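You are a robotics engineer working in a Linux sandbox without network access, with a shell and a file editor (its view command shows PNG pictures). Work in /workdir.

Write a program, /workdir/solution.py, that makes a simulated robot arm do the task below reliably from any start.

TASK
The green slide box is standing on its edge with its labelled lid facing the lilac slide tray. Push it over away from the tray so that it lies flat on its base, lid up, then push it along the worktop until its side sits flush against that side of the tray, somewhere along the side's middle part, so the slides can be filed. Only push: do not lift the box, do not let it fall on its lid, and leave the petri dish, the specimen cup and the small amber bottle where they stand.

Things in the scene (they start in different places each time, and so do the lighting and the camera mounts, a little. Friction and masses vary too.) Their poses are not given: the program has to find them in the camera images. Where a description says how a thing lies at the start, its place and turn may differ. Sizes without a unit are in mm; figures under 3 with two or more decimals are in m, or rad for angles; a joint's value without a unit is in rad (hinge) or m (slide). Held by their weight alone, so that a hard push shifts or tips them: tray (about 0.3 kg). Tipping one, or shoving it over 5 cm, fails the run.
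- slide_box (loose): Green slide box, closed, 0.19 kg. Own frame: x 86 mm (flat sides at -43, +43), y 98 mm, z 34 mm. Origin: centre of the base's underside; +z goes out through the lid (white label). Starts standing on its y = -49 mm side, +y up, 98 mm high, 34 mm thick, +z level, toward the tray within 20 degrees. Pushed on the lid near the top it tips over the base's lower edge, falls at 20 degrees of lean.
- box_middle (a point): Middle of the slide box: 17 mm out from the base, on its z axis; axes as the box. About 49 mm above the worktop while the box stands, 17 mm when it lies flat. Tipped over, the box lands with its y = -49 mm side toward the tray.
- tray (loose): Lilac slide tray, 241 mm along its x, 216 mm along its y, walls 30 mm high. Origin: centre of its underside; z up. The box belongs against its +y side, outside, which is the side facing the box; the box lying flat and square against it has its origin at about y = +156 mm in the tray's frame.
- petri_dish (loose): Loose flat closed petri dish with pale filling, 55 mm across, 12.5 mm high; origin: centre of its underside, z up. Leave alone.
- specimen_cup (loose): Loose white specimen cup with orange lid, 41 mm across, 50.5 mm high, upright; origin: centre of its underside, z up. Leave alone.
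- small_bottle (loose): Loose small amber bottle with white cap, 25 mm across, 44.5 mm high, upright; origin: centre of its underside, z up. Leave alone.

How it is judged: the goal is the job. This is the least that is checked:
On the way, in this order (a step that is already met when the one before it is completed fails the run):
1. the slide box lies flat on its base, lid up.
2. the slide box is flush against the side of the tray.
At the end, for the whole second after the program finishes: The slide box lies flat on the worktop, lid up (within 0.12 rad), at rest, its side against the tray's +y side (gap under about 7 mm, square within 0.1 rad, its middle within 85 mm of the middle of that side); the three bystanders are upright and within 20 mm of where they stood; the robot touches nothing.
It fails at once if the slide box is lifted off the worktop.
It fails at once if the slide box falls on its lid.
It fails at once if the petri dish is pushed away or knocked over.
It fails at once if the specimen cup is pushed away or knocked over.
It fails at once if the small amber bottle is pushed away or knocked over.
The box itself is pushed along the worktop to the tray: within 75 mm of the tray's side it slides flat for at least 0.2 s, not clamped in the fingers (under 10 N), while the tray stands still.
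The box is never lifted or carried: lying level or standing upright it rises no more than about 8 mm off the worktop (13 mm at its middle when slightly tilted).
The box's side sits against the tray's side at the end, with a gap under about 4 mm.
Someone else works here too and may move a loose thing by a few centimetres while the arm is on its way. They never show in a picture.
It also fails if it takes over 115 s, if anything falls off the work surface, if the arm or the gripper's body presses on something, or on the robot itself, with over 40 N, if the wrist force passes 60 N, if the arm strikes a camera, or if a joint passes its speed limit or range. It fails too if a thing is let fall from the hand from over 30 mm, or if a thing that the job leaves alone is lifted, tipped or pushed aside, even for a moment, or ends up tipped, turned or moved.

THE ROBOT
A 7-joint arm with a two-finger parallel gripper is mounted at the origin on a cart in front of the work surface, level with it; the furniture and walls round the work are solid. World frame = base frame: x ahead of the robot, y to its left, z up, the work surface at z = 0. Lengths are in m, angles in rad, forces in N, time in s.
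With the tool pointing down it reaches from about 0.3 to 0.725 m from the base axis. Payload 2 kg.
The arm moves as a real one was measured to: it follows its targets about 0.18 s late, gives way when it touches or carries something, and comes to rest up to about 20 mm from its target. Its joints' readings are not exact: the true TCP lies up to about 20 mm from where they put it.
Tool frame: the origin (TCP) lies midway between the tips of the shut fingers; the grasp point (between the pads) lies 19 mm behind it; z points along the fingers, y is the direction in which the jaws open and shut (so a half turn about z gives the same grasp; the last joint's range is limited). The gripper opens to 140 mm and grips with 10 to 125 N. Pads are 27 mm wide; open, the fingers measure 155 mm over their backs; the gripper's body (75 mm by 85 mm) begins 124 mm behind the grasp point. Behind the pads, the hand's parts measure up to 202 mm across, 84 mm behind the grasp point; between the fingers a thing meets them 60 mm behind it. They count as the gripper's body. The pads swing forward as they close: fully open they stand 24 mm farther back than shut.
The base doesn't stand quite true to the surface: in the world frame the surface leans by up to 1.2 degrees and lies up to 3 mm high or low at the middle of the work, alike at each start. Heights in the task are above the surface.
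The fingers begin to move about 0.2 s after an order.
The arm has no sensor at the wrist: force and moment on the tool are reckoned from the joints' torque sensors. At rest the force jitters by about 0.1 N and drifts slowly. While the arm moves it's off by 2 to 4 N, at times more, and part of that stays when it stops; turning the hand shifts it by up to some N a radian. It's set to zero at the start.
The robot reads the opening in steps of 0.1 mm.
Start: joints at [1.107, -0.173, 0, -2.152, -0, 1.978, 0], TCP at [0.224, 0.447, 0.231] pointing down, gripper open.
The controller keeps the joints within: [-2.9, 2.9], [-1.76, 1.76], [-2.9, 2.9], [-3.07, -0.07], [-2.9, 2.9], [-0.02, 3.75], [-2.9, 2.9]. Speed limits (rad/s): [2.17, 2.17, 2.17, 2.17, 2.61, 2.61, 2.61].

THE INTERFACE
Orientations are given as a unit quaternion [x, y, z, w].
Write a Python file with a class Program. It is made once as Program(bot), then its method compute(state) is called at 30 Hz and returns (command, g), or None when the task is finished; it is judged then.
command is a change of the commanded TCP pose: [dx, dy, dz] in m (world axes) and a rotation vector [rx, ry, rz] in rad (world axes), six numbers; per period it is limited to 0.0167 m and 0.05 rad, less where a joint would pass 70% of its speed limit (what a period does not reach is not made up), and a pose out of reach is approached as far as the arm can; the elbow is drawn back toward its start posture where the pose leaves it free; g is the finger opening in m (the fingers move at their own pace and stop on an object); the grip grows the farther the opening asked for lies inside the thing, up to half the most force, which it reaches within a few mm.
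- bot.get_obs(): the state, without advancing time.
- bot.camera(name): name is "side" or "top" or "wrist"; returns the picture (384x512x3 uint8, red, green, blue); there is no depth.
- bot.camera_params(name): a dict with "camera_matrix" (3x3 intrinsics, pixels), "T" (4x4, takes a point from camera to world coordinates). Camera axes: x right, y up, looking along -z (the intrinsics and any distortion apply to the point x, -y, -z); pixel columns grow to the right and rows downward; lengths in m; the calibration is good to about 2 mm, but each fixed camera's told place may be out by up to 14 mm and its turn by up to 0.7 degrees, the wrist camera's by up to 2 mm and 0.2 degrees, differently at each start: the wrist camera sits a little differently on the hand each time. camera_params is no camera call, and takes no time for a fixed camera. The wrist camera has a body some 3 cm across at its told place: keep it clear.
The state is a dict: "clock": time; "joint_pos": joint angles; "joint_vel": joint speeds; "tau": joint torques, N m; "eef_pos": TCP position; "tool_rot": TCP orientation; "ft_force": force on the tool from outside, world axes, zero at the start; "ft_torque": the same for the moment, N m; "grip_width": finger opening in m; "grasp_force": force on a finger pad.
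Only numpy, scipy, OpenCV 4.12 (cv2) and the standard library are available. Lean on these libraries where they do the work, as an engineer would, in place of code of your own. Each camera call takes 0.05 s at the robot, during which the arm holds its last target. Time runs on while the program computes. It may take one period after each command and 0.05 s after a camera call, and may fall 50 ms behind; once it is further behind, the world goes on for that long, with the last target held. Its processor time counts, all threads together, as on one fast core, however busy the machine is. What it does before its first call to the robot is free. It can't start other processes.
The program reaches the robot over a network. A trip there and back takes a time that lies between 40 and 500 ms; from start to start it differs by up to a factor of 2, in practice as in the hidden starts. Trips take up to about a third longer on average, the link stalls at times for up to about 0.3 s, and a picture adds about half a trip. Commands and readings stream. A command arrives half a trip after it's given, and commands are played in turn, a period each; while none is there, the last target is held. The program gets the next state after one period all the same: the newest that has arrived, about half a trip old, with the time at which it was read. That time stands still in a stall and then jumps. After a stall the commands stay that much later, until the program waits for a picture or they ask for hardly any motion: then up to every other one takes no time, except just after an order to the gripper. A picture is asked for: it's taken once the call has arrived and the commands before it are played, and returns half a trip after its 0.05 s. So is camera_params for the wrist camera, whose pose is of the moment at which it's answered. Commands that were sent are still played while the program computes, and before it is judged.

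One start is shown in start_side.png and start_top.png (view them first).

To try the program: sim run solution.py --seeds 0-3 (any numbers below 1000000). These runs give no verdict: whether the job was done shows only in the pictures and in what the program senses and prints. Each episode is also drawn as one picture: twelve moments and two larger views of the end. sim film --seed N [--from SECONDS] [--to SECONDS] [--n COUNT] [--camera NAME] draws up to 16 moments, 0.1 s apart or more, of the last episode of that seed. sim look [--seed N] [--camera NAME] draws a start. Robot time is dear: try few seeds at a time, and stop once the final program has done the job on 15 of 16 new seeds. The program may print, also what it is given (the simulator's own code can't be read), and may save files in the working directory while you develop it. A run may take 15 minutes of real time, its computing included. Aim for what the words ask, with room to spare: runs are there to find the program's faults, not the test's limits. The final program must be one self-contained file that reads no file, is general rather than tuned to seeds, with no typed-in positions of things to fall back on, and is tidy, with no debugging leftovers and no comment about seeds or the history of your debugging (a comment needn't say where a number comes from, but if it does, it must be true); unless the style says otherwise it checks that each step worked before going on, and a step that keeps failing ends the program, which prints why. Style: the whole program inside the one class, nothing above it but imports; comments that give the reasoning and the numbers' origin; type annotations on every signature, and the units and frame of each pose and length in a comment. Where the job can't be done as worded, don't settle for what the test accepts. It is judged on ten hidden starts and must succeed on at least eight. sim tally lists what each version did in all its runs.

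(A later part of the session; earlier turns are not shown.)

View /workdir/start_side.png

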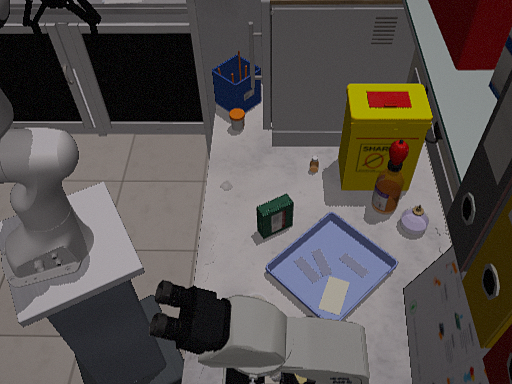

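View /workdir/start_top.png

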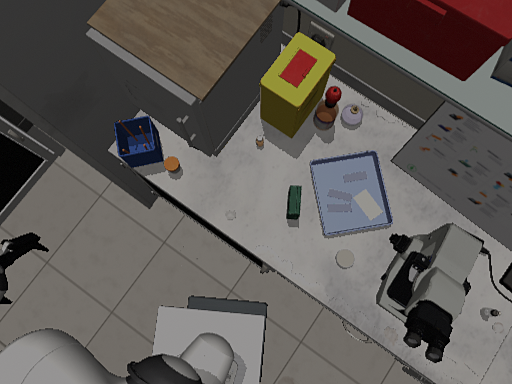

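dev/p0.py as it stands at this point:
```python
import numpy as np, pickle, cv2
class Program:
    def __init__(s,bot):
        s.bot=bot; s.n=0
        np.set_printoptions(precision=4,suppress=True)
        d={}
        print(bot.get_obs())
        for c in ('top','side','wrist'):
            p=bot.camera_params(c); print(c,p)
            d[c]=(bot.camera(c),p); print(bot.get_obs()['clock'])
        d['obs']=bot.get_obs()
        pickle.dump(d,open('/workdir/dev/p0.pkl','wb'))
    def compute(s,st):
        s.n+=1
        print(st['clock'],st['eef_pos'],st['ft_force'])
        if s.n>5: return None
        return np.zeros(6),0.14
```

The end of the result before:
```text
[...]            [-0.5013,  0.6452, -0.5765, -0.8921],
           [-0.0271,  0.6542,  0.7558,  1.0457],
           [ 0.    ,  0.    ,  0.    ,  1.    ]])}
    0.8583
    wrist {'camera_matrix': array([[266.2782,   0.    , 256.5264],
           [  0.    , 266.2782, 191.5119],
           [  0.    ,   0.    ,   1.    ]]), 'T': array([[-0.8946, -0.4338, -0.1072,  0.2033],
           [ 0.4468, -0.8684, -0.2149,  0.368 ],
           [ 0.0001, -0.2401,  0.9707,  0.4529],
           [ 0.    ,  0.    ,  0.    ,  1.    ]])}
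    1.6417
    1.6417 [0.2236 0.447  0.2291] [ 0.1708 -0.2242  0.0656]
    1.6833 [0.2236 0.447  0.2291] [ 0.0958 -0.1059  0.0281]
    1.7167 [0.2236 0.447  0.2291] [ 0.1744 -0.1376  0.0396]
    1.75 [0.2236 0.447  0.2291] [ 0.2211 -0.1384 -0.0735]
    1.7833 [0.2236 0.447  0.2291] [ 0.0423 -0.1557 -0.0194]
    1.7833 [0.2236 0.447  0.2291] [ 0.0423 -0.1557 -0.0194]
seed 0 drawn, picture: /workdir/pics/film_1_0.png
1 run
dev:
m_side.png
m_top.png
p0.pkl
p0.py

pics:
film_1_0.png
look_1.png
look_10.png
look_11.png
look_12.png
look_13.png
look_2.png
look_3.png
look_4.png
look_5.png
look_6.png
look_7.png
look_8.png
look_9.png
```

```bash
cd /workdir; cat > dev/ortho.py <<'E'
import numpy as np, pickle, cv2
from scipy.spatial.transform import Rotation as R
np.set_printoptions(precision=4,suppress=True)
d=pickle.load(open('dev/p0.pkl','rb'))
def proj(p,P):
    T=p['T'];c=(P-T[:3,3])@T[:3,:3]*[1,-1,-1];u=c@p['camera_matrix'].T;return u[...,:2]/u[...,2:]
def ray(p,uv):
    return p['T'][:3,:3]@(np.linalg.solve(p['camera_matrix'],[*uv,1])*[1,-1,-1])
def tri(a,b):
    A=0;B=0
    for c,uv in(('top',a),('side',b)):
        p=d[c][1];r=ray(p,uv);r/=np.linalg.norm(r);M=np.eye(3)-np.outer(r,r);A=A+M;B=B+M@p['T'][:3,3]
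    return np.linalg.solve(A,B)
xs=np.arange(1.1,0.1,-.00125);ys=np.arange(.6,-.6,-.00125)
P=np.stack(list(np.meshgrid(xs,ys,indexing='ij'))+[np.zeros((len(xs),len(ys)))],-1)
o=[]
for c in('top','side'):
    im=cv2.remap(d[c][0][...,::-1].copy(),proj(d[c][1],P).astype('f4'),None,cv2.INTER_LINEAR)
    for x in np.arange(.1,1.1,.1): r=int((1.1-x)/.00125);im[min(r,799),::4]=255;cv2.putText(im,'%.1f'%x,(0,r),0,.5,(0,255,255))
    for y in np.arange(-.5,.6,.1): r=int((.6-y)/.00125);im[::4,r]=255;cv2.putText(im,'%.1f'%y,(r,15),0,.5,(0,255,255))
    o.append(im)
cv2.imwrite('dev/o.png',np.hstack(o))
print('sharps',tri((290,62),(384,97)),'redbulb',tri((327,85),(394,146)),'cup',tri((180,172),(236,121)),'eyep',tri((430,330),(170,287)))
ob=d['obs'];Tt=np.eye(4);Tt[:3,:3]=R.from_quat(ob['tool_rot']).as_matrix();Tt[:3,3]=ob['eef_pos']
print(Tt);print(np.linalg.inv(Tt)@d['wrist'][1]['T'])
E
python3 dev/ortho.py
```

View /workdir/dev/o.png

View /workdir/pics/film_1_0.png

```text
sharps [ 0.8157 -0.1945  0.2635] redbulb [ 0.7729 -0.2994  0.2071] cup [0.5677 0.1332 0.0548] eyep [ 0.1402 -0.4757  0.3714]
[[ 0.4473  0.8944 -0.0018  0.2236]
 [ 0.8944 -0.4473 -0.0036  0.447 ]
 [-0.004  -0.     -1.      0.2291]
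 [ 0.      0.      0.      1.    ]]
[[-0.0006 -0.9698 -0.2441 -0.0807]
 [-1.      0.0005  0.0002  0.0172]
 [-0.0001  0.2441 -0.9698 -0.2235]
 [ 0.      0.      0.      1.    ]]
```

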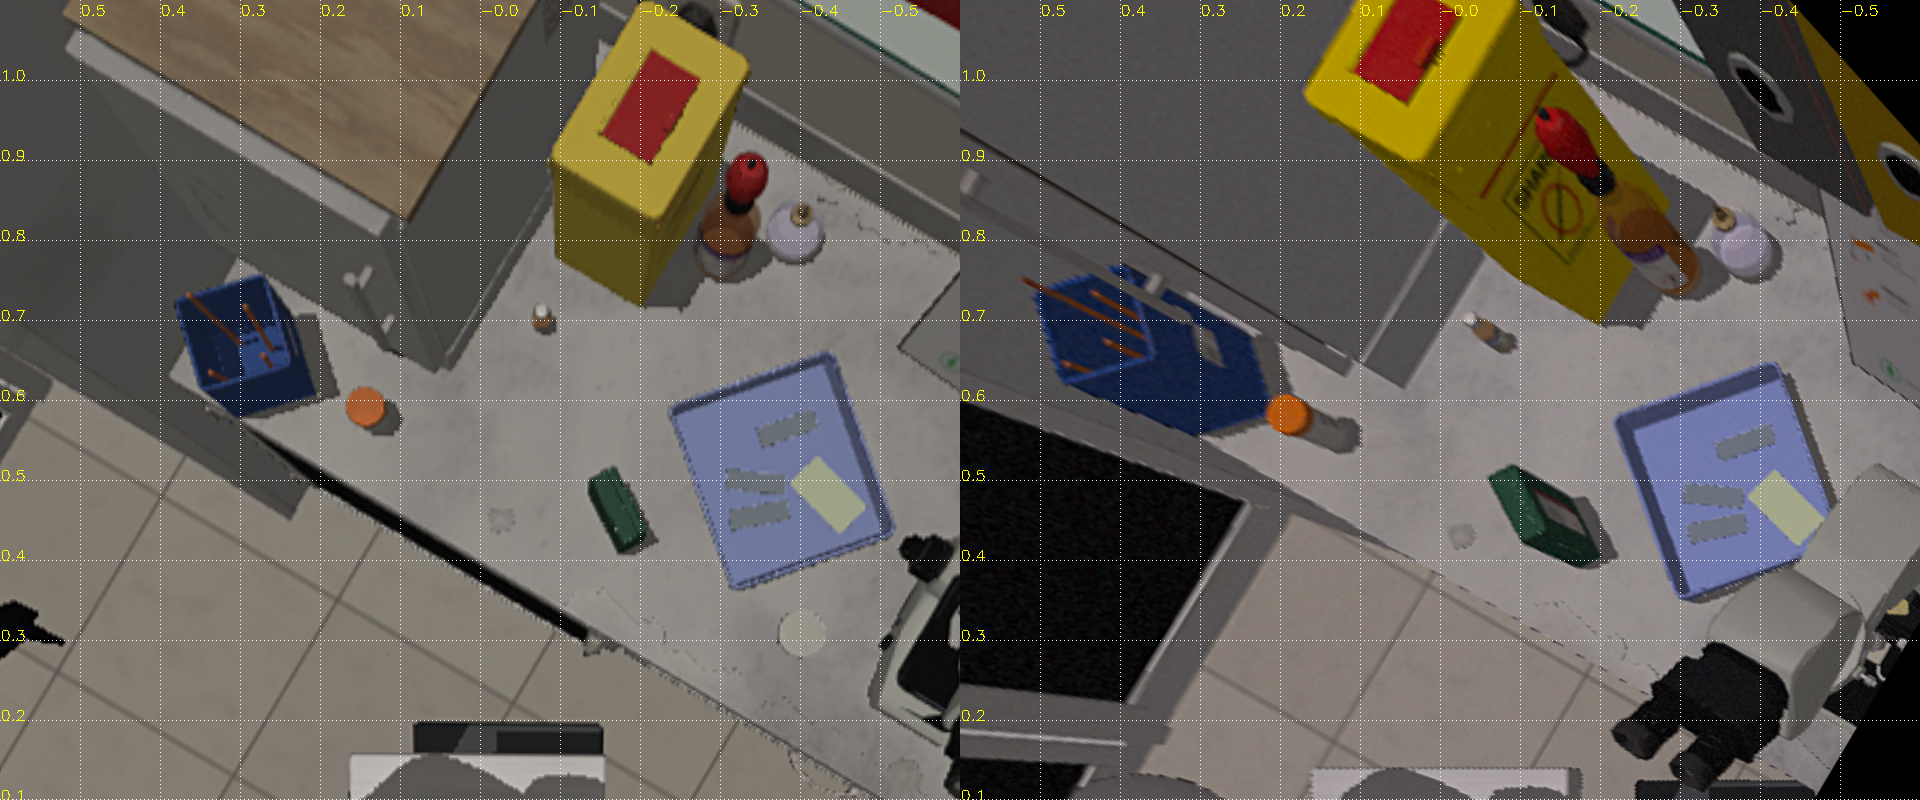

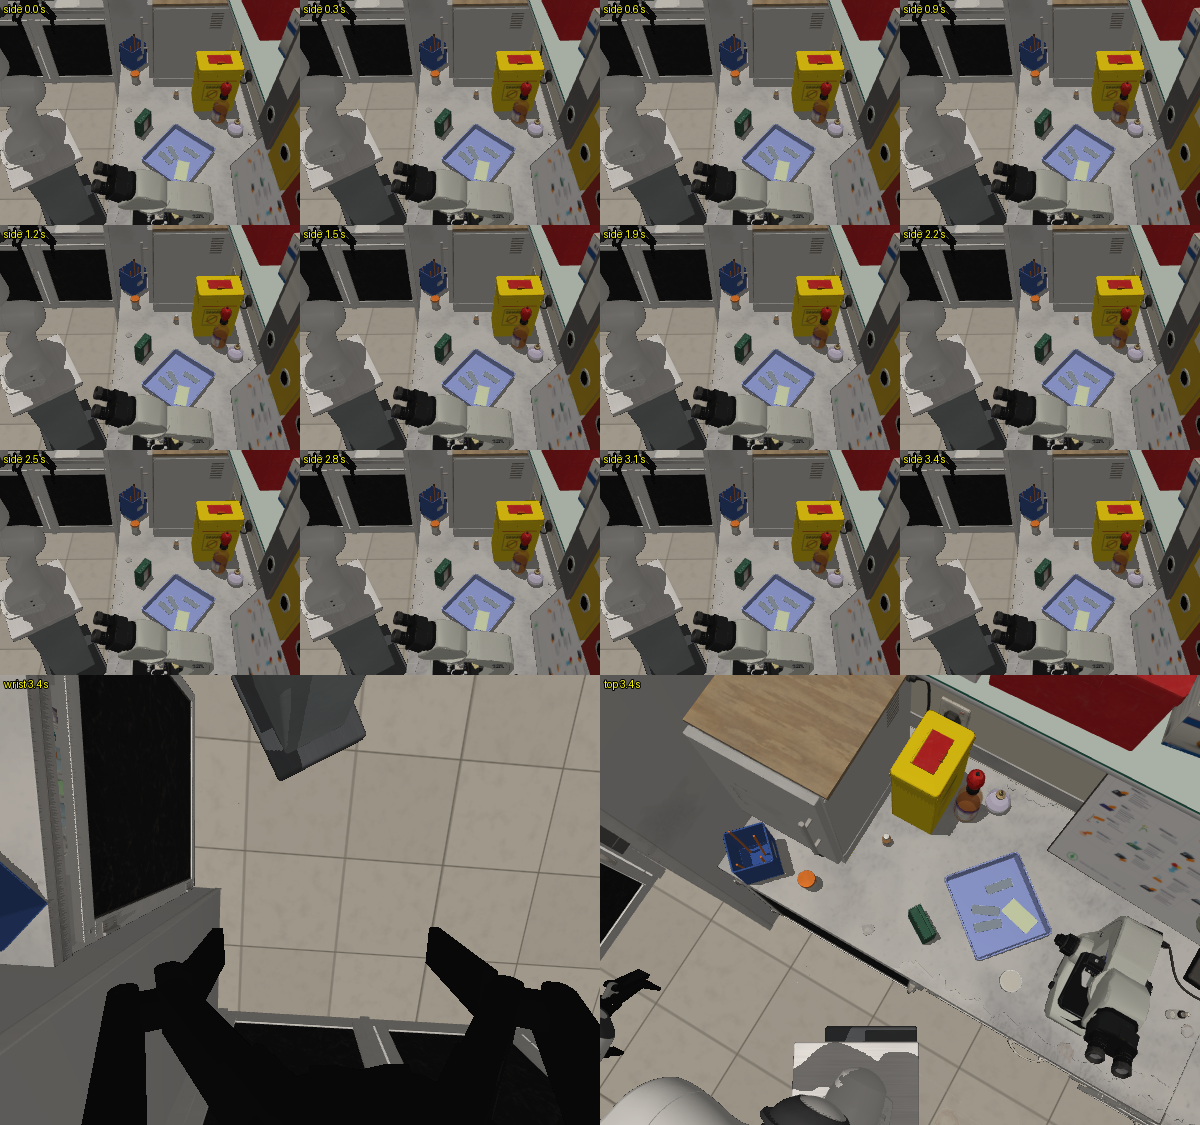

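```bash
cd /workdir; cat > dev/p1.py <<'E'
import numpy as np, pickle, cv2, time
from scipy.spatial.transform import Rotation as R
class Program:
    def __init__(s,bot):
        s.bot=bot; s.log=[]; s.pics=[]; s.g=0.14; s.gen=None
        np.set_printoptions(precision=4,suppress=True)
    def compute(s,st):
        s.st=st
        if s.gen is None:
            s.p=np.array(st['eef_pos']); s.r=R.from_quat(st['tool_rot']); s.gen=s.run()
        c=next(s.gen,None)
        if c is None:
            pickle.dump((s.log,s.pics),open('/workdir/dev/p1_%d.pkl'%int(s.pics[0][2]['T'][0,3]*1e5),'wb')); return None
        s.p=s.p+c[:3]; s.r=R.from_rotvec(c[3:])*s.r
        s.log.append((st,s.p.copy(),s.r.as_quat(),s.g))
        return c,s.g
    def move(s,p,yaw,v=0.2):
        r=R.from_euler('z',yaw)*R.from_euler('x',np.pi)
        d=np.r_[np.array(p)-s.p,(r*s.r.inv()).as_rotvec()]
        n=int(30*max(np.linalg.norm(d[:3])/v,np.linalg.norm(d[3:])/0.5,0.3))+1
        u=0.5-0.5*np.cos(np.linspace(0,np.pi,n+1))
        for k in np.diff(u): yield d*k
    def wait(s,t):
        for i in range(int(t*30)): yield np.zeros(6)
    def snap(s,c):
        im=s.bot.camera(c);p=s.bot.camera_params(c);s.pics.append((c,im,p,s.bot.get_obs()))
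        return im,p
    def run(s):
        im,p=s.snap('top')
        h=cv2.cvtColor(cv2.GaussianBlur(im,(3,3),0),cv2.COLOR_RGB2HSV)
        m=cv2.inRange(h,(60,90,20),(90,255,255)); n,l,stt,c=cv2.connectedComponentsWithStats(m)
        uv=c[1+np.argmax(stt[1:,4])]; T=p['T']; r=T[:3,:3]@(np.linalg.solve(p['camera_matrix'],[*uv,1])*[1,-1,-1])
        b=T[:3,3]+r*(0.07-T[2,3])/r[2]; print(b); b[2]=0
        yaw=1.8; e=np.array([np.cos(yaw),np.sin(yaw),0]); f=np.array([-e[1],e[0],0]);Z=np.array([0,0,1.])
        for off,g in ((0*e+.22*Z,.14),(-.06*e+.15*Z,.14),(-.06*e+.15*Z,.05),(-.06*e+.085*Z,.05),(-.06*e+.15*Z,.05),(.13*e+.15*Z,.05),(.13*e+.04*Z,.05)):
            s.g=g
            yield from s.move(b+off,yaw); yield from s.wait(1.2); s.snap('wrist')
            print(s.st['clock'],s.st['eef_pos']-s.p,(R.from_quat(s.st['tool_rot'])*s.r.inv()).as_rotvec(),s.st['ft_force'],s.st['joint_pos'])
        yield from s.move(s.p-.04*e,yaw,0.015); yield from s.wait(1.2)
        for i in range(4):
            yield from s.move(s.p-.002*e,yaw,0.015); yield from s.wait(1.)
        s.snap('wrist');s.snap('top');s.snap('side')
E
sim run dev/p1.py --seeds 0,3; ls dev
```

```text
seed 0: ran (33.57 s)
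  peaks (forces smoothed over 0.04 s; joint_speed as a share of its limit): {'wrist_N': 2.4, 'joint_speed': 0.37}
  printed:
    [ 0.4526 -0.1687  0.07  ]
    4.85 [-0.0113  0.0026 -0.0023] [ 0.0048  0.0224 -0.0114] [-3.6767  0.8483 -1.2789] [ 0.2011 -0.2644 -0.52   -2.2365 -0.1441  1.9789 -2.0319]
    7.3583 [-0.0083  0.0005 -0.0053] [-0.0009  0.0263 -0.011 ] [-4.3288  1.0087 -1.4631] [-0.0961 -0.0418 -0.3539 -2.2258 -0.0321  2.163  -2.2203]
    9.7083 [-0.0079  0.0006 -0.0044] [-0.0009  0.0245 -0.0121] [-3.5475  0.7126 -1.252 ] [-0.2423 -0.0418 -0.2088 -2.2258 -0.0241  2.163  -2.225 ]
    12.075 [-0.0083  0.0005 -0.0073] [ 0.0031  0.0353 -0.0111] [-2.9711  0.4818 -1.0601] [-0.3262  0.0681 -0.1274 -2.2833 -0.0052  2.3177 -2.2388]
    14.4333 [ 0.003  -0.002  -0.0016] [-0.0031 -0.0036 -0.0112] [-5.1141  1.1224 -0.1799] [-0.3713 -0.0368 -0.0818 -2.2192 -0.0052  2.1871 -2.2388]
    17.55 [ 0.0016 -0.0027 -0.0032] [0.0037 0.015  0.0165] [-2.9952 -1.8559 -1.4222] [-0.2219 -0.3006  0.1126 -2.5015  0.043   2.1869 -1.9562]
    20.15 [-0.0085  0.0024 -0.0063] [0.0199 0.0283 0.011 ] [-1.9629  1.5348  0.989 ] [-0.1752 -0.0948  0.0718 -2.6288  0.0394  2.5036 -1.9468]
seed 3: ran (32.02 s)
  peaks (forces smoothed over 0.04 s; joint_speed as a share of its limit): {'wrist_N': 2.26, 'joint_speed': 0.38}
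  printed:
    [ 0.398  -0.1604  0.07  ]
    4.6417 [-0.0101  0.0027 -0.0022] [ 0.0065  0.0202 -0.0107] [-2.4842  0.4692 -1.2451] [ 0.1708 -0.452  -0.4987 -2.3911 -0.2267  1.9572 -1.9827]
    6.975 [-0.0085  0.0018 -0.0038] [ 0.0026  0.0244 -0.0115] [-1.4646  0.4157 -0.3699] [-0.1157 -0.2104 -0.3634 -2.3977 -0.1008  2.1753 -2.2011]
    9.2917 [-0.0081  0.0017 -0.0013] [ 0.0019  0.0209 -0.0116] [-1.2642 -0.3391 -1.4451] [-0.2669 -0.2066 -0.2162 -2.3977 -0.063   2.1753 -2.2303]
    11.5 [-0.0086  0.0012 -0.0064] [ 0.0055  0.0349 -0.0108] [-0.9855 -0.2707 -0.6675] [-0.3532 -0.0777 -0.1356 -2.4607 -0.0307  2.35   -2.2555]
    13.7333 [ 0.0022 -0.0034 -0.0018] [-0.0079 -0.0001 -0.0112] [-0.963  -0.1969 -2.9272] [-0.4024 -0.1894 -0.0844 -2.3909 -0.0284  2.2057 -2.2574]
    16.625 [ 0.0042 -0.0021 -0.0032] [0.0057 0.0048 0.0151] [-1.4811 -1.3946 -1.8241] [-0.2313 -0.486   0.1293 -2.6643  0.0794  2.1748 -1.9775]
    19.1667 [-0.0091  0.0018 -0.005 ] [0.0176 0.0275 0.0106] [ 0.0316 -0.9684 -2.6288] [-0.1766 -0.2591  0.0852 -2.803   0.0624  2.5147 -1.9562]
seed 0 drawn, picture: /workdir/pics/film_3_0.png
seed 3 drawn, picture: /workdir/pics/film_3_3.png
2 run
m_side.png
m_top.png
o.png
ortho.py
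p0.pkl
p0.py
p1.py
p1_23449.pkl
p1_23703.pkl
```

```bash
cd /workdir; cat > dev/v1.py <<'E'
import numpy as np, pickle, cv2
from scipy.spatial.transform import Rotation as R
np.set_printoptions(precision=4,suppress=True,linewidth=150)
for f in('23703','23449'):
    log,pics=pickle.load(open(f'dev/p1_{f}.pkl','rb'))
    im=[p[1][...,::-1] for p in pics[1:10]]
    cv2.imwrite(f'dev/w{f}.png',np.vstack([np.hstack(im[i:i+3]) for i in(0,3,6)]))
    for c,i,p,ob in pics[1:9]:
        Tt=np.eye(4);Tt[:3,:3]=R.from_quat(ob['tool_rot']).as_matrix();Tt[:3,3]=ob['eef_pos']
        M=np.linalg.inv(Tt)@p['T'];print(M[:3,3],R.from_matrix(M[:3,:3]).as_rotvec())
    for st,p,q,g in log[-250::6]: print('%.2f'%st['clock'],p*1000,(st['eef_pos']-p)*1000,st['ft_force'])
E
python3 dev/v1.py
```

View /workdir/dev/w23703.png

View /workdir/dev/w23449.png

```text
[-0.0806  0.0172 -0.2235] [ 2.0898 -2.091  -0.2591]
[-0.0807  0.0172 -0.2235] [ 2.0898 -2.0909 -0.2592]
[-0.0807  0.0172 -0.2235] [ 2.0898 -2.0909 -0.2591]
[-0.0807  0.0172 -0.2235] [ 2.0898 -2.091  -0.2591]
[-0.0807  0.0172 -0.2235] [ 2.0898 -2.091  -0.2592]
[-0.0806  0.0172 -0.2235] [ 2.0898 -2.091  -0.2592]
[-0.0807  0.0172 -0.2235] [ 2.0898 -2.0909 -0.2592]
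[-0.0806  0.0172 -0.2235] [ 2.0898 -2.091  -0.2592]
21.94 [425.4997 -52.5192  40.    ] [-10.6268  10.4884  -5.9086] [-1.9822  1.9548  0.8666]
22.14 [426.4839 -56.738   40.    ] [-11.0491  12.1836  -5.4184] [-2.4903  1.6763  0.1099]
22.15 [427.5293 -61.2186  40.    ] [-12.0687  16.5481  -5.3936] [-2.5911  1.8145  0.1509]
22.54 [428.5794 -65.7197  40.    ] [-11.7391  15.6536  -4.2069] [-2.5541  1.6857 -0.401 ]
22.74 [429.5776 -69.9984  40.    ] [-12.1736  17.9931  -3.7306] [-2.435   1.205  -1.3478]
22.88 [430.4702 -73.8242  40.    ] [-12.4218  19.4501  -3.1662] [-2.5659  2.5652 -0.534 ]
23.14 [431.209  -76.9908  40.    ] [-11.7216  17.7047  -1.9073] [-2.4959 -0.2252 -0.5338]
23.33 [431.7541 -79.3274  40.    ] [-11.2173  16.7702  -1.0115] [-3.3241  0.8229 -0.6113]
23.54 [432.0762 -80.7082  40.    ] [-10.4316  14.8684  -0.5672] [-3.3386  0.8999 -0.2476]
23.73 [432.1614 -81.0733  40.    ] [-9.5861 12.7274 -0.6612] [-3.8536 -0.5804 -0.3397]
23.94 [432.1614 -81.0733  40.    ] [-8.6983  9.9664 -0.8467] [-3.5015  0.3714 -1.0662]
24.06 [432.1614 -81.0733  40.    ] [-8.3403  8.8157 -0.9136] [-3.2591 -0.1599 -2.1778]
24.30 [432.1614 -81.0733  40.    ] [-7.8906  7.5899 -1.0047] [-2.591  -0.4642 -1.7121]
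24.50 [432.1614 -81.0733  40.    ] [-7.8191  7.4328 -1.04  ] [-2.6447 -0.6381 -1.3891]
24.74 [432.1614 -81.0733  40.    ] [-7.8292  7.3812 -1.0417] [-2.9395 -0.565  -1.2939]
24.93 [432.1725 -81.1209  40.    ] [-7.8628  7.3054 -1.0418] [-2.9899 -0.4106 -1.3734]
25.12 [432.5222 -82.6195  40.    ] [-8.2279  8.7164 -1.041 ] [-2.8145 -0.5449 -1.4078]
25.32 [432.6158 -83.021   40.    ] [-8.3324  9.0395 -1.04  ] [-2.9249 -0.433  -1.4228]
25.50 [432.6158 -83.021   40.    ] [-8.278   8.746  -1.0014] [-2.9842 -0.335  -1.1741]
25.69 [432.6158 -83.021   40.    ] [-7.9639  7.6235 -0.9248] [-2.8765 -0.6367 -0.6225]
25.78 [432.6158 -83.021   40.    ] [-7.8563  7.2033 -0.9491] [-2.9756 -0.4427  0.0507]
26.13 [432.6158 -83.021   40.    ] [-7.8033  7.0207 -1.0663] [-3.108  -0.448   0.1139]
26.34 [432.7095 -83.4224  40.    ] [-7.8949  7.4126 -1.0647] [-3.0879 -0.5131 -0.0004]
26.52 [433.0591 -84.921   40.    ] [-8.2573  8.8409 -1.0643] [-3.2258 -0.5496  0.201 ]
26.74 [433.0702 -84.9687  40.    ] [-8.2687  8.7672 -1.0549] [-3.2384 -0.7265 -0.0572]
26.92 [433.0702 -84.9687  40.    ] [-8.0653  8.0789 -0.9752] [-3.4483 -1.0942 -0.2353]
27.10 [433.0702 -84.9687  40.    ] [-7.7885  7.0641 -0.9751] [-2.8176 -0.6298 -0.5728]
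27.34 [433.0702 -84.9687  40.    ] [-7.7269  6.8741 -1.0891] [-2.7844 -0.4137 -0.5829]
27.50 [433.0702 -84.9687  40.    ] [-7.7267  6.8781 -1.0935] [-2.7689 -0.4028 -0.5826]
27.72 [433.2974 -85.9425  40.    ] [-7.9551  7.8374 -1.0931] [-2.8005 -0.4168 -0.5979]
27.93 [433.5246 -86.9164  40.    ] [-8.1925  8.7459 -1.0927] [-3.023  -0.4208 -0.5393]
28.12 [433.5246 -86.9164  40.    ] [-8.1644  8.5755 -1.0687] [-3.0395 -0.179  -0.3829]
28.33 [433.5246 -86.9164  40.    ] [-7.8239  7.4152 -0.9747] [-2.8607 -0.4051 -0.4048]
28.42 [433.5246 -86.9164  40.    ] [-7.7152  6.9987 -0.9936] [-2.7951 -0.2108 -0.3854]
28.71 [433.5246 -86.9164  40.    ] [-7.6465  6.7734 -1.125 ] [-2.33   -0.1379 -0.6132]
28.89 [433.5358 -86.964   40.    ] [-7.6539  6.8186 -1.1218] [-2.3338 -0.1114 -0.5327]
29.14 [433.8854 -88.4626  40.    ] [-8.0021  8.3082 -1.1201] [-2.3531 -0.1671 -0.5108]
29.33 [433.979  -88.8641  40.    ] [-8.1046  8.6584 -1.1196] [-2.3753 -0.1761 -0.4912]
29.50 [433.979  -88.8641  40.    ] [-8.0726  8.5052 -1.0952] [-2.3897 -0.1304 -0.5988]
29.70 [433.979  -88.8641  40.    ] [-7.7453  7.4066 -1.0021] [-2.0942 -0.1352 -1.377 ]
29.93 [433.979  -88.8641  40.    ] [-7.5574  6.7035 -1.1044] [-2.6275  0.6851 -0.936 ]
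30.13 [433.979  -88.8641  40.    ] [-7.5517  6.7023 -1.1496] [-2.552   0.6103 -0.9223]
[-0.0806  0.0172 -0.2235] [ 2.0898 -2.091  -0.2591]
[-0.0807  0.0172 -0.2235] [ 2.0898 -2.0909 -0.2591]
[-0.0807  0.0172 -0.2235] [ 2.0898 -2.091  -0.2591]
[-0.0806  0.0172 -0.2235] [ 2.0898 -2.091  -0.2592]
[-0.0807  0.0172 -0.2235] [ 2.0898 -2.091  -0.2592]
[-0.0807  0.0172 -0.2235] [ 2.0898 -2.091  -0.2591]
[-0.0806  0.0172 -0.2235] [ 2.0898 -2.091  -0.2591]
[-0.0806  0.0172 -0.2235] [ 2.0898 -2.091  -0.2592]
20.75 [370.8851 -44.2273  40.    ] [-11.1951   9.3376  -4.5094] [-0.6925 -0.6639 -2.0063]
20.93 [371.8694 -48.4461  40.    ] [-11.6358  11.1708  -4.0282] [ 0.0881 -0.196  -2.341 ]
21.12 [372.9147 -52.9268  40.    ] [-11.9451  12.7643  -3.3909] [-0.6644  0.0929 -2.5455]
21.35 [373.9648 -57.4278  40.    ] [-11.9527  13.5101  -2.4962] [-0.4784 -0.7256 -1.316 ]
21.53 [374.9631 -61.7065  40.    ] [-11.9895  14.5899  -1.677 ] [ 0.0235 -0.9387 -1.5268]
21.75 [375.8557 -65.5323  40.    ] [-11.6843  14.6589  -0.684 ] [-0.6501 -0.4624 -1.0054]
21.93 [376.5944 -68.6989  40.    ] [-11.4647  15.0001  -0.2759] [-0.1987 -0.2529 -0.6813]
22.15 [377.1396 -71.0355  40.    ] [-10.8214  14.1392  -0.2989] [-0.298  -0.5079 -1.3719]
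22.32 [377.4617 -72.4163  40.    ] [-10.3087  13.1817  -0.4063] [-0.1049  0.4977 -0.9056]
22.52 [377.5469 -72.7814  40.    ] [-9.7    11.1368 -0.4851] [-0.7136 -0.1181 -0.7261]
22.75 [377.5469 -72.7814  40.    ] [-9.0651  8.8561 -0.5367] [-0.5209 -0.2339 -0.653 ]
22.95 [377.5469 -72.7814  40.    ] [-8.7753  8.0062 -0.6055] [-0.2335  0.2973 -0.716 ]
23.15 [377.5469 -72.7814  40.    ] [-8.7218  7.9062 -0.6574] [-0.0747  0.2475 -0.8484]
23.35 [377.5469 -72.7814  40.    ] [-8.7292  7.8822 -0.6589] [ 0.0231  0.2073 -0.8501]
23.56 [377.5469 -72.7814  40.    ] [-8.7409  7.8011 -0.6583] [-0.0267  0.3026 -0.9572]
23.70 [377.558  -72.8291  40.    ] [-8.7598  7.7908 -0.6564] [-0.0031  0.3732 -0.9697]
23.95 [377.9076 -74.3277  40.    ] [-9.1288  9.1973 -0.6593] [-0.1763  0.4366 -0.7442]
24.12 [378.0013 -74.7291  40.    ] [-9.226   9.5422 -0.6539] [-0.0678  0.5135 -0.8616]
24.32 [378.0013 -74.7291  40.    ] [-9.0812  8.9873 -0.5804] [-0.5075  0.9406 -0.6688]
24.55 [378.0013 -74.7291  40.    ] [-8.7562  7.8277 -0.5574] [-0.3261  0.5474 -0.9121]
24.72 [378.0013 -74.7291  40.    ] [-8.7222  7.7153 -0.6413] [-0.3834  0.6341 -0.8978]
24.90 [378.0013 -74.7291  40.    ] [-8.7256  7.7174 -0.6629] [-0.4213  0.6031 -0.9023]
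25.13 [378.095  -75.1305  40.    ] [-8.8261  8.0745 -0.6628] [-0.4804  0.7821 -0.8712]
25.36 [378.4446 -76.6291  40.    ] [-9.1905  9.5008 -0.6629] [-0.3727  0.7287 -0.8816]
25.53 [378.4557 -76.6768  40.    ] [-9.18    9.4014 -0.6426] [-0.5677  0.8201 -1.1059]
25.75 [378.4557 -76.6768  40.    ] [-8.852   8.277  -0.5352] [-0.7635  0.4881 -0.8118]
25.95 [378.4557 -76.6768  40.    ] [-8.6932  7.6942 -0.6105] [-0.2775  0.4449 -0.8505]
26.15 [378.4557 -76.6768  40.    ] [-8.694   7.6843 -0.6745] [-0.32    0.514  -0.9628]
26.34 [378.4557 -76.6768  40.    ] [-8.6932  7.68   -0.6739] [-0.4088  0.5184 -0.9483]
26.54 [378.6829 -77.6506  40.    ] [-8.9316  8.6011 -0.6759] [-0.2547  0.6314 -1.0153]
26.75 [378.9101 -78.6245  40.    ] [-9.1676  9.508  -0.6724] [-0.2782  0.508  -0.9785]
26.94 [378.9101 -78.6245  40.    ] [-9.0633  9.1186 -0.6141] [-0.0276  0.394  -0.8858]
27.15 [378.9101 -78.6245  40.    ] [-8.7385  7.98   -0.5536] [ 0.1644 -0.0353 -1.0026]
27.32 [378.9101 -78.6245  40.    ] [-8.6504  7.6765 -0.638 ] [-0.1817 -0.2603 -1.3684]
27.55 [378.9101 -78.6245  40.    ] [-8.6531  7.6751 -0.6824] [-0.4302 -0.1958 -1.3574]
27.75 [378.9212 -78.6721  40.    ] [-8.6661  7.7074 -0.6818] [-0.4237 -0.3363 -1.4242]
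27.91 [379.2709 -80.1707  40.    ] [-9.0236  9.1629 -0.6824] [-0.3753 -0.5448 -1.3027]
28.15 [379.3645 -80.5722  40.    ] [-9.1277  9.4803 -0.6781] [-0.4927 -0.4587 -1.3778]
28.35 [379.3645 -80.5722  40.    ] [-8.9217  8.792  -0.5848] [-0.101  -0.7864 -1.3479]
28.55 [379.3645 -80.5722  40.    ] [-8.6411  7.8076 -0.5803] [-0.0049 -0.3713 -1.7001]
28.75 [379.3645 -80.5722  40.    ] [-8.6011  7.6911 -0.6789] [ 0.2278 -0.1884 -1.7653]
28.91 [379.3645 -80.5722  40.    ] [-8.611   7.6948 -0.695 ] [ 0.1864 -0.1243 -1.7903]
```

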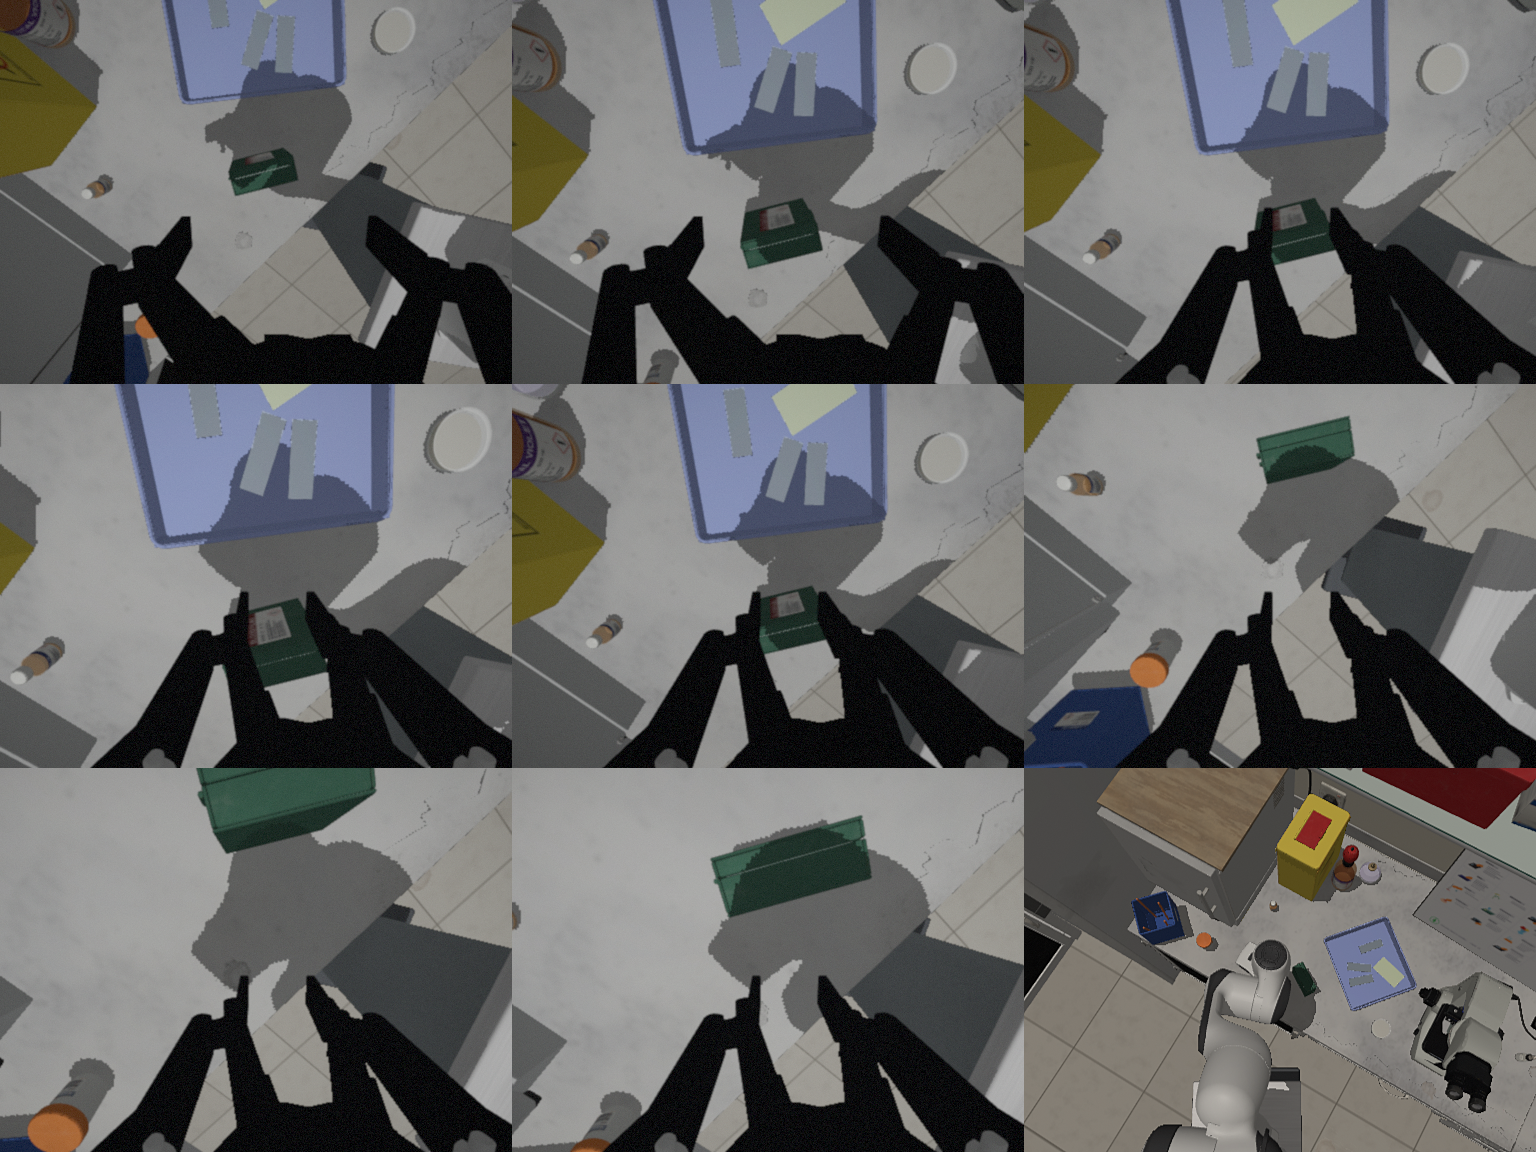

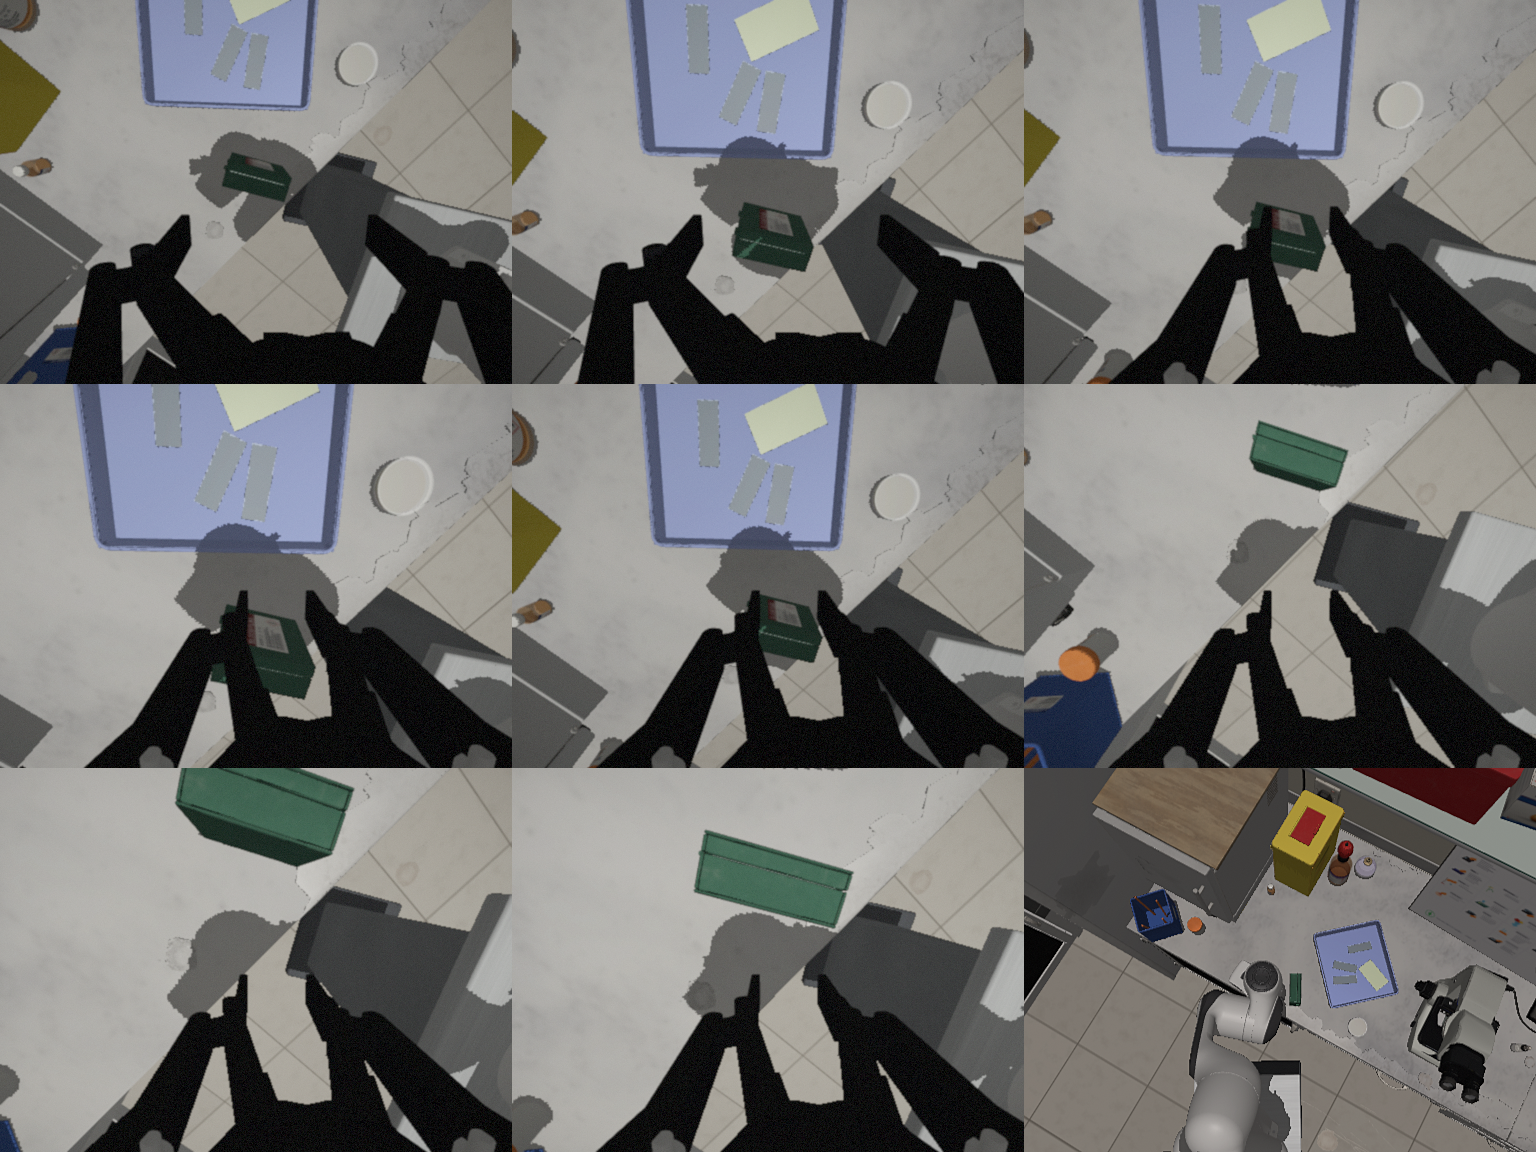

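```bash
cd /workdir; mkdir -p dev/tops; for s in $(seq 0 47); do f=$(sim look --seed $s --camera top | awk '{print $2}'); mv $f dev/tops/$s.png; done
cat > dev/v2.py <<'E'
import numpy as np, pickle, cv2
d=pickle.load(open('dev/p0.pkl','rb'))
def proj(p,P):
    T=p['T'];c=(P-T[:3,3])@T[:3,:3]*[1,-1,-1];u=c@p['camera_matrix'].T;return u[...,:2]/u[...,2:]
out=[]
for s in range(48):
    im=cv2.imread(f'dev/tops/{s}.png')[100:290,170:400]; im=im.copy();cv2.putText(im,str(s),(3,185),0,.5,(0,255,255));out.append(im)
cv2.imwrite('dev/all.png',np.vstack([np.hstack(out[i:i+8]) for i in range(0,48,8)]))
log,pics=pickle.load(open(f'dev/p1_23703.pkl','rb'))
log,pics2=pickle.load(open(f'dev/p1_23449.pkl','rb'))
z=lambda im,x,y:cv2.resize(cv2.convertScaleAbs(im[y:y+130,x:x+200,::-1],alpha=1.5),None,fx=4,fy=4,interpolation=cv2.INTER_CUBIC)
cv2.imwrite('dev/z.png',np.vstack([np.hstack([z(pics[4][1],110,70),z(pics[7][1],180,0)]),np.hstack([z(pics2[4][1],180,70),z(pics2[2][1],170,170)])]))
E
python3 dev/v2.py
```

View /workdir/dev/all.png

View /workdir/dev/z.png

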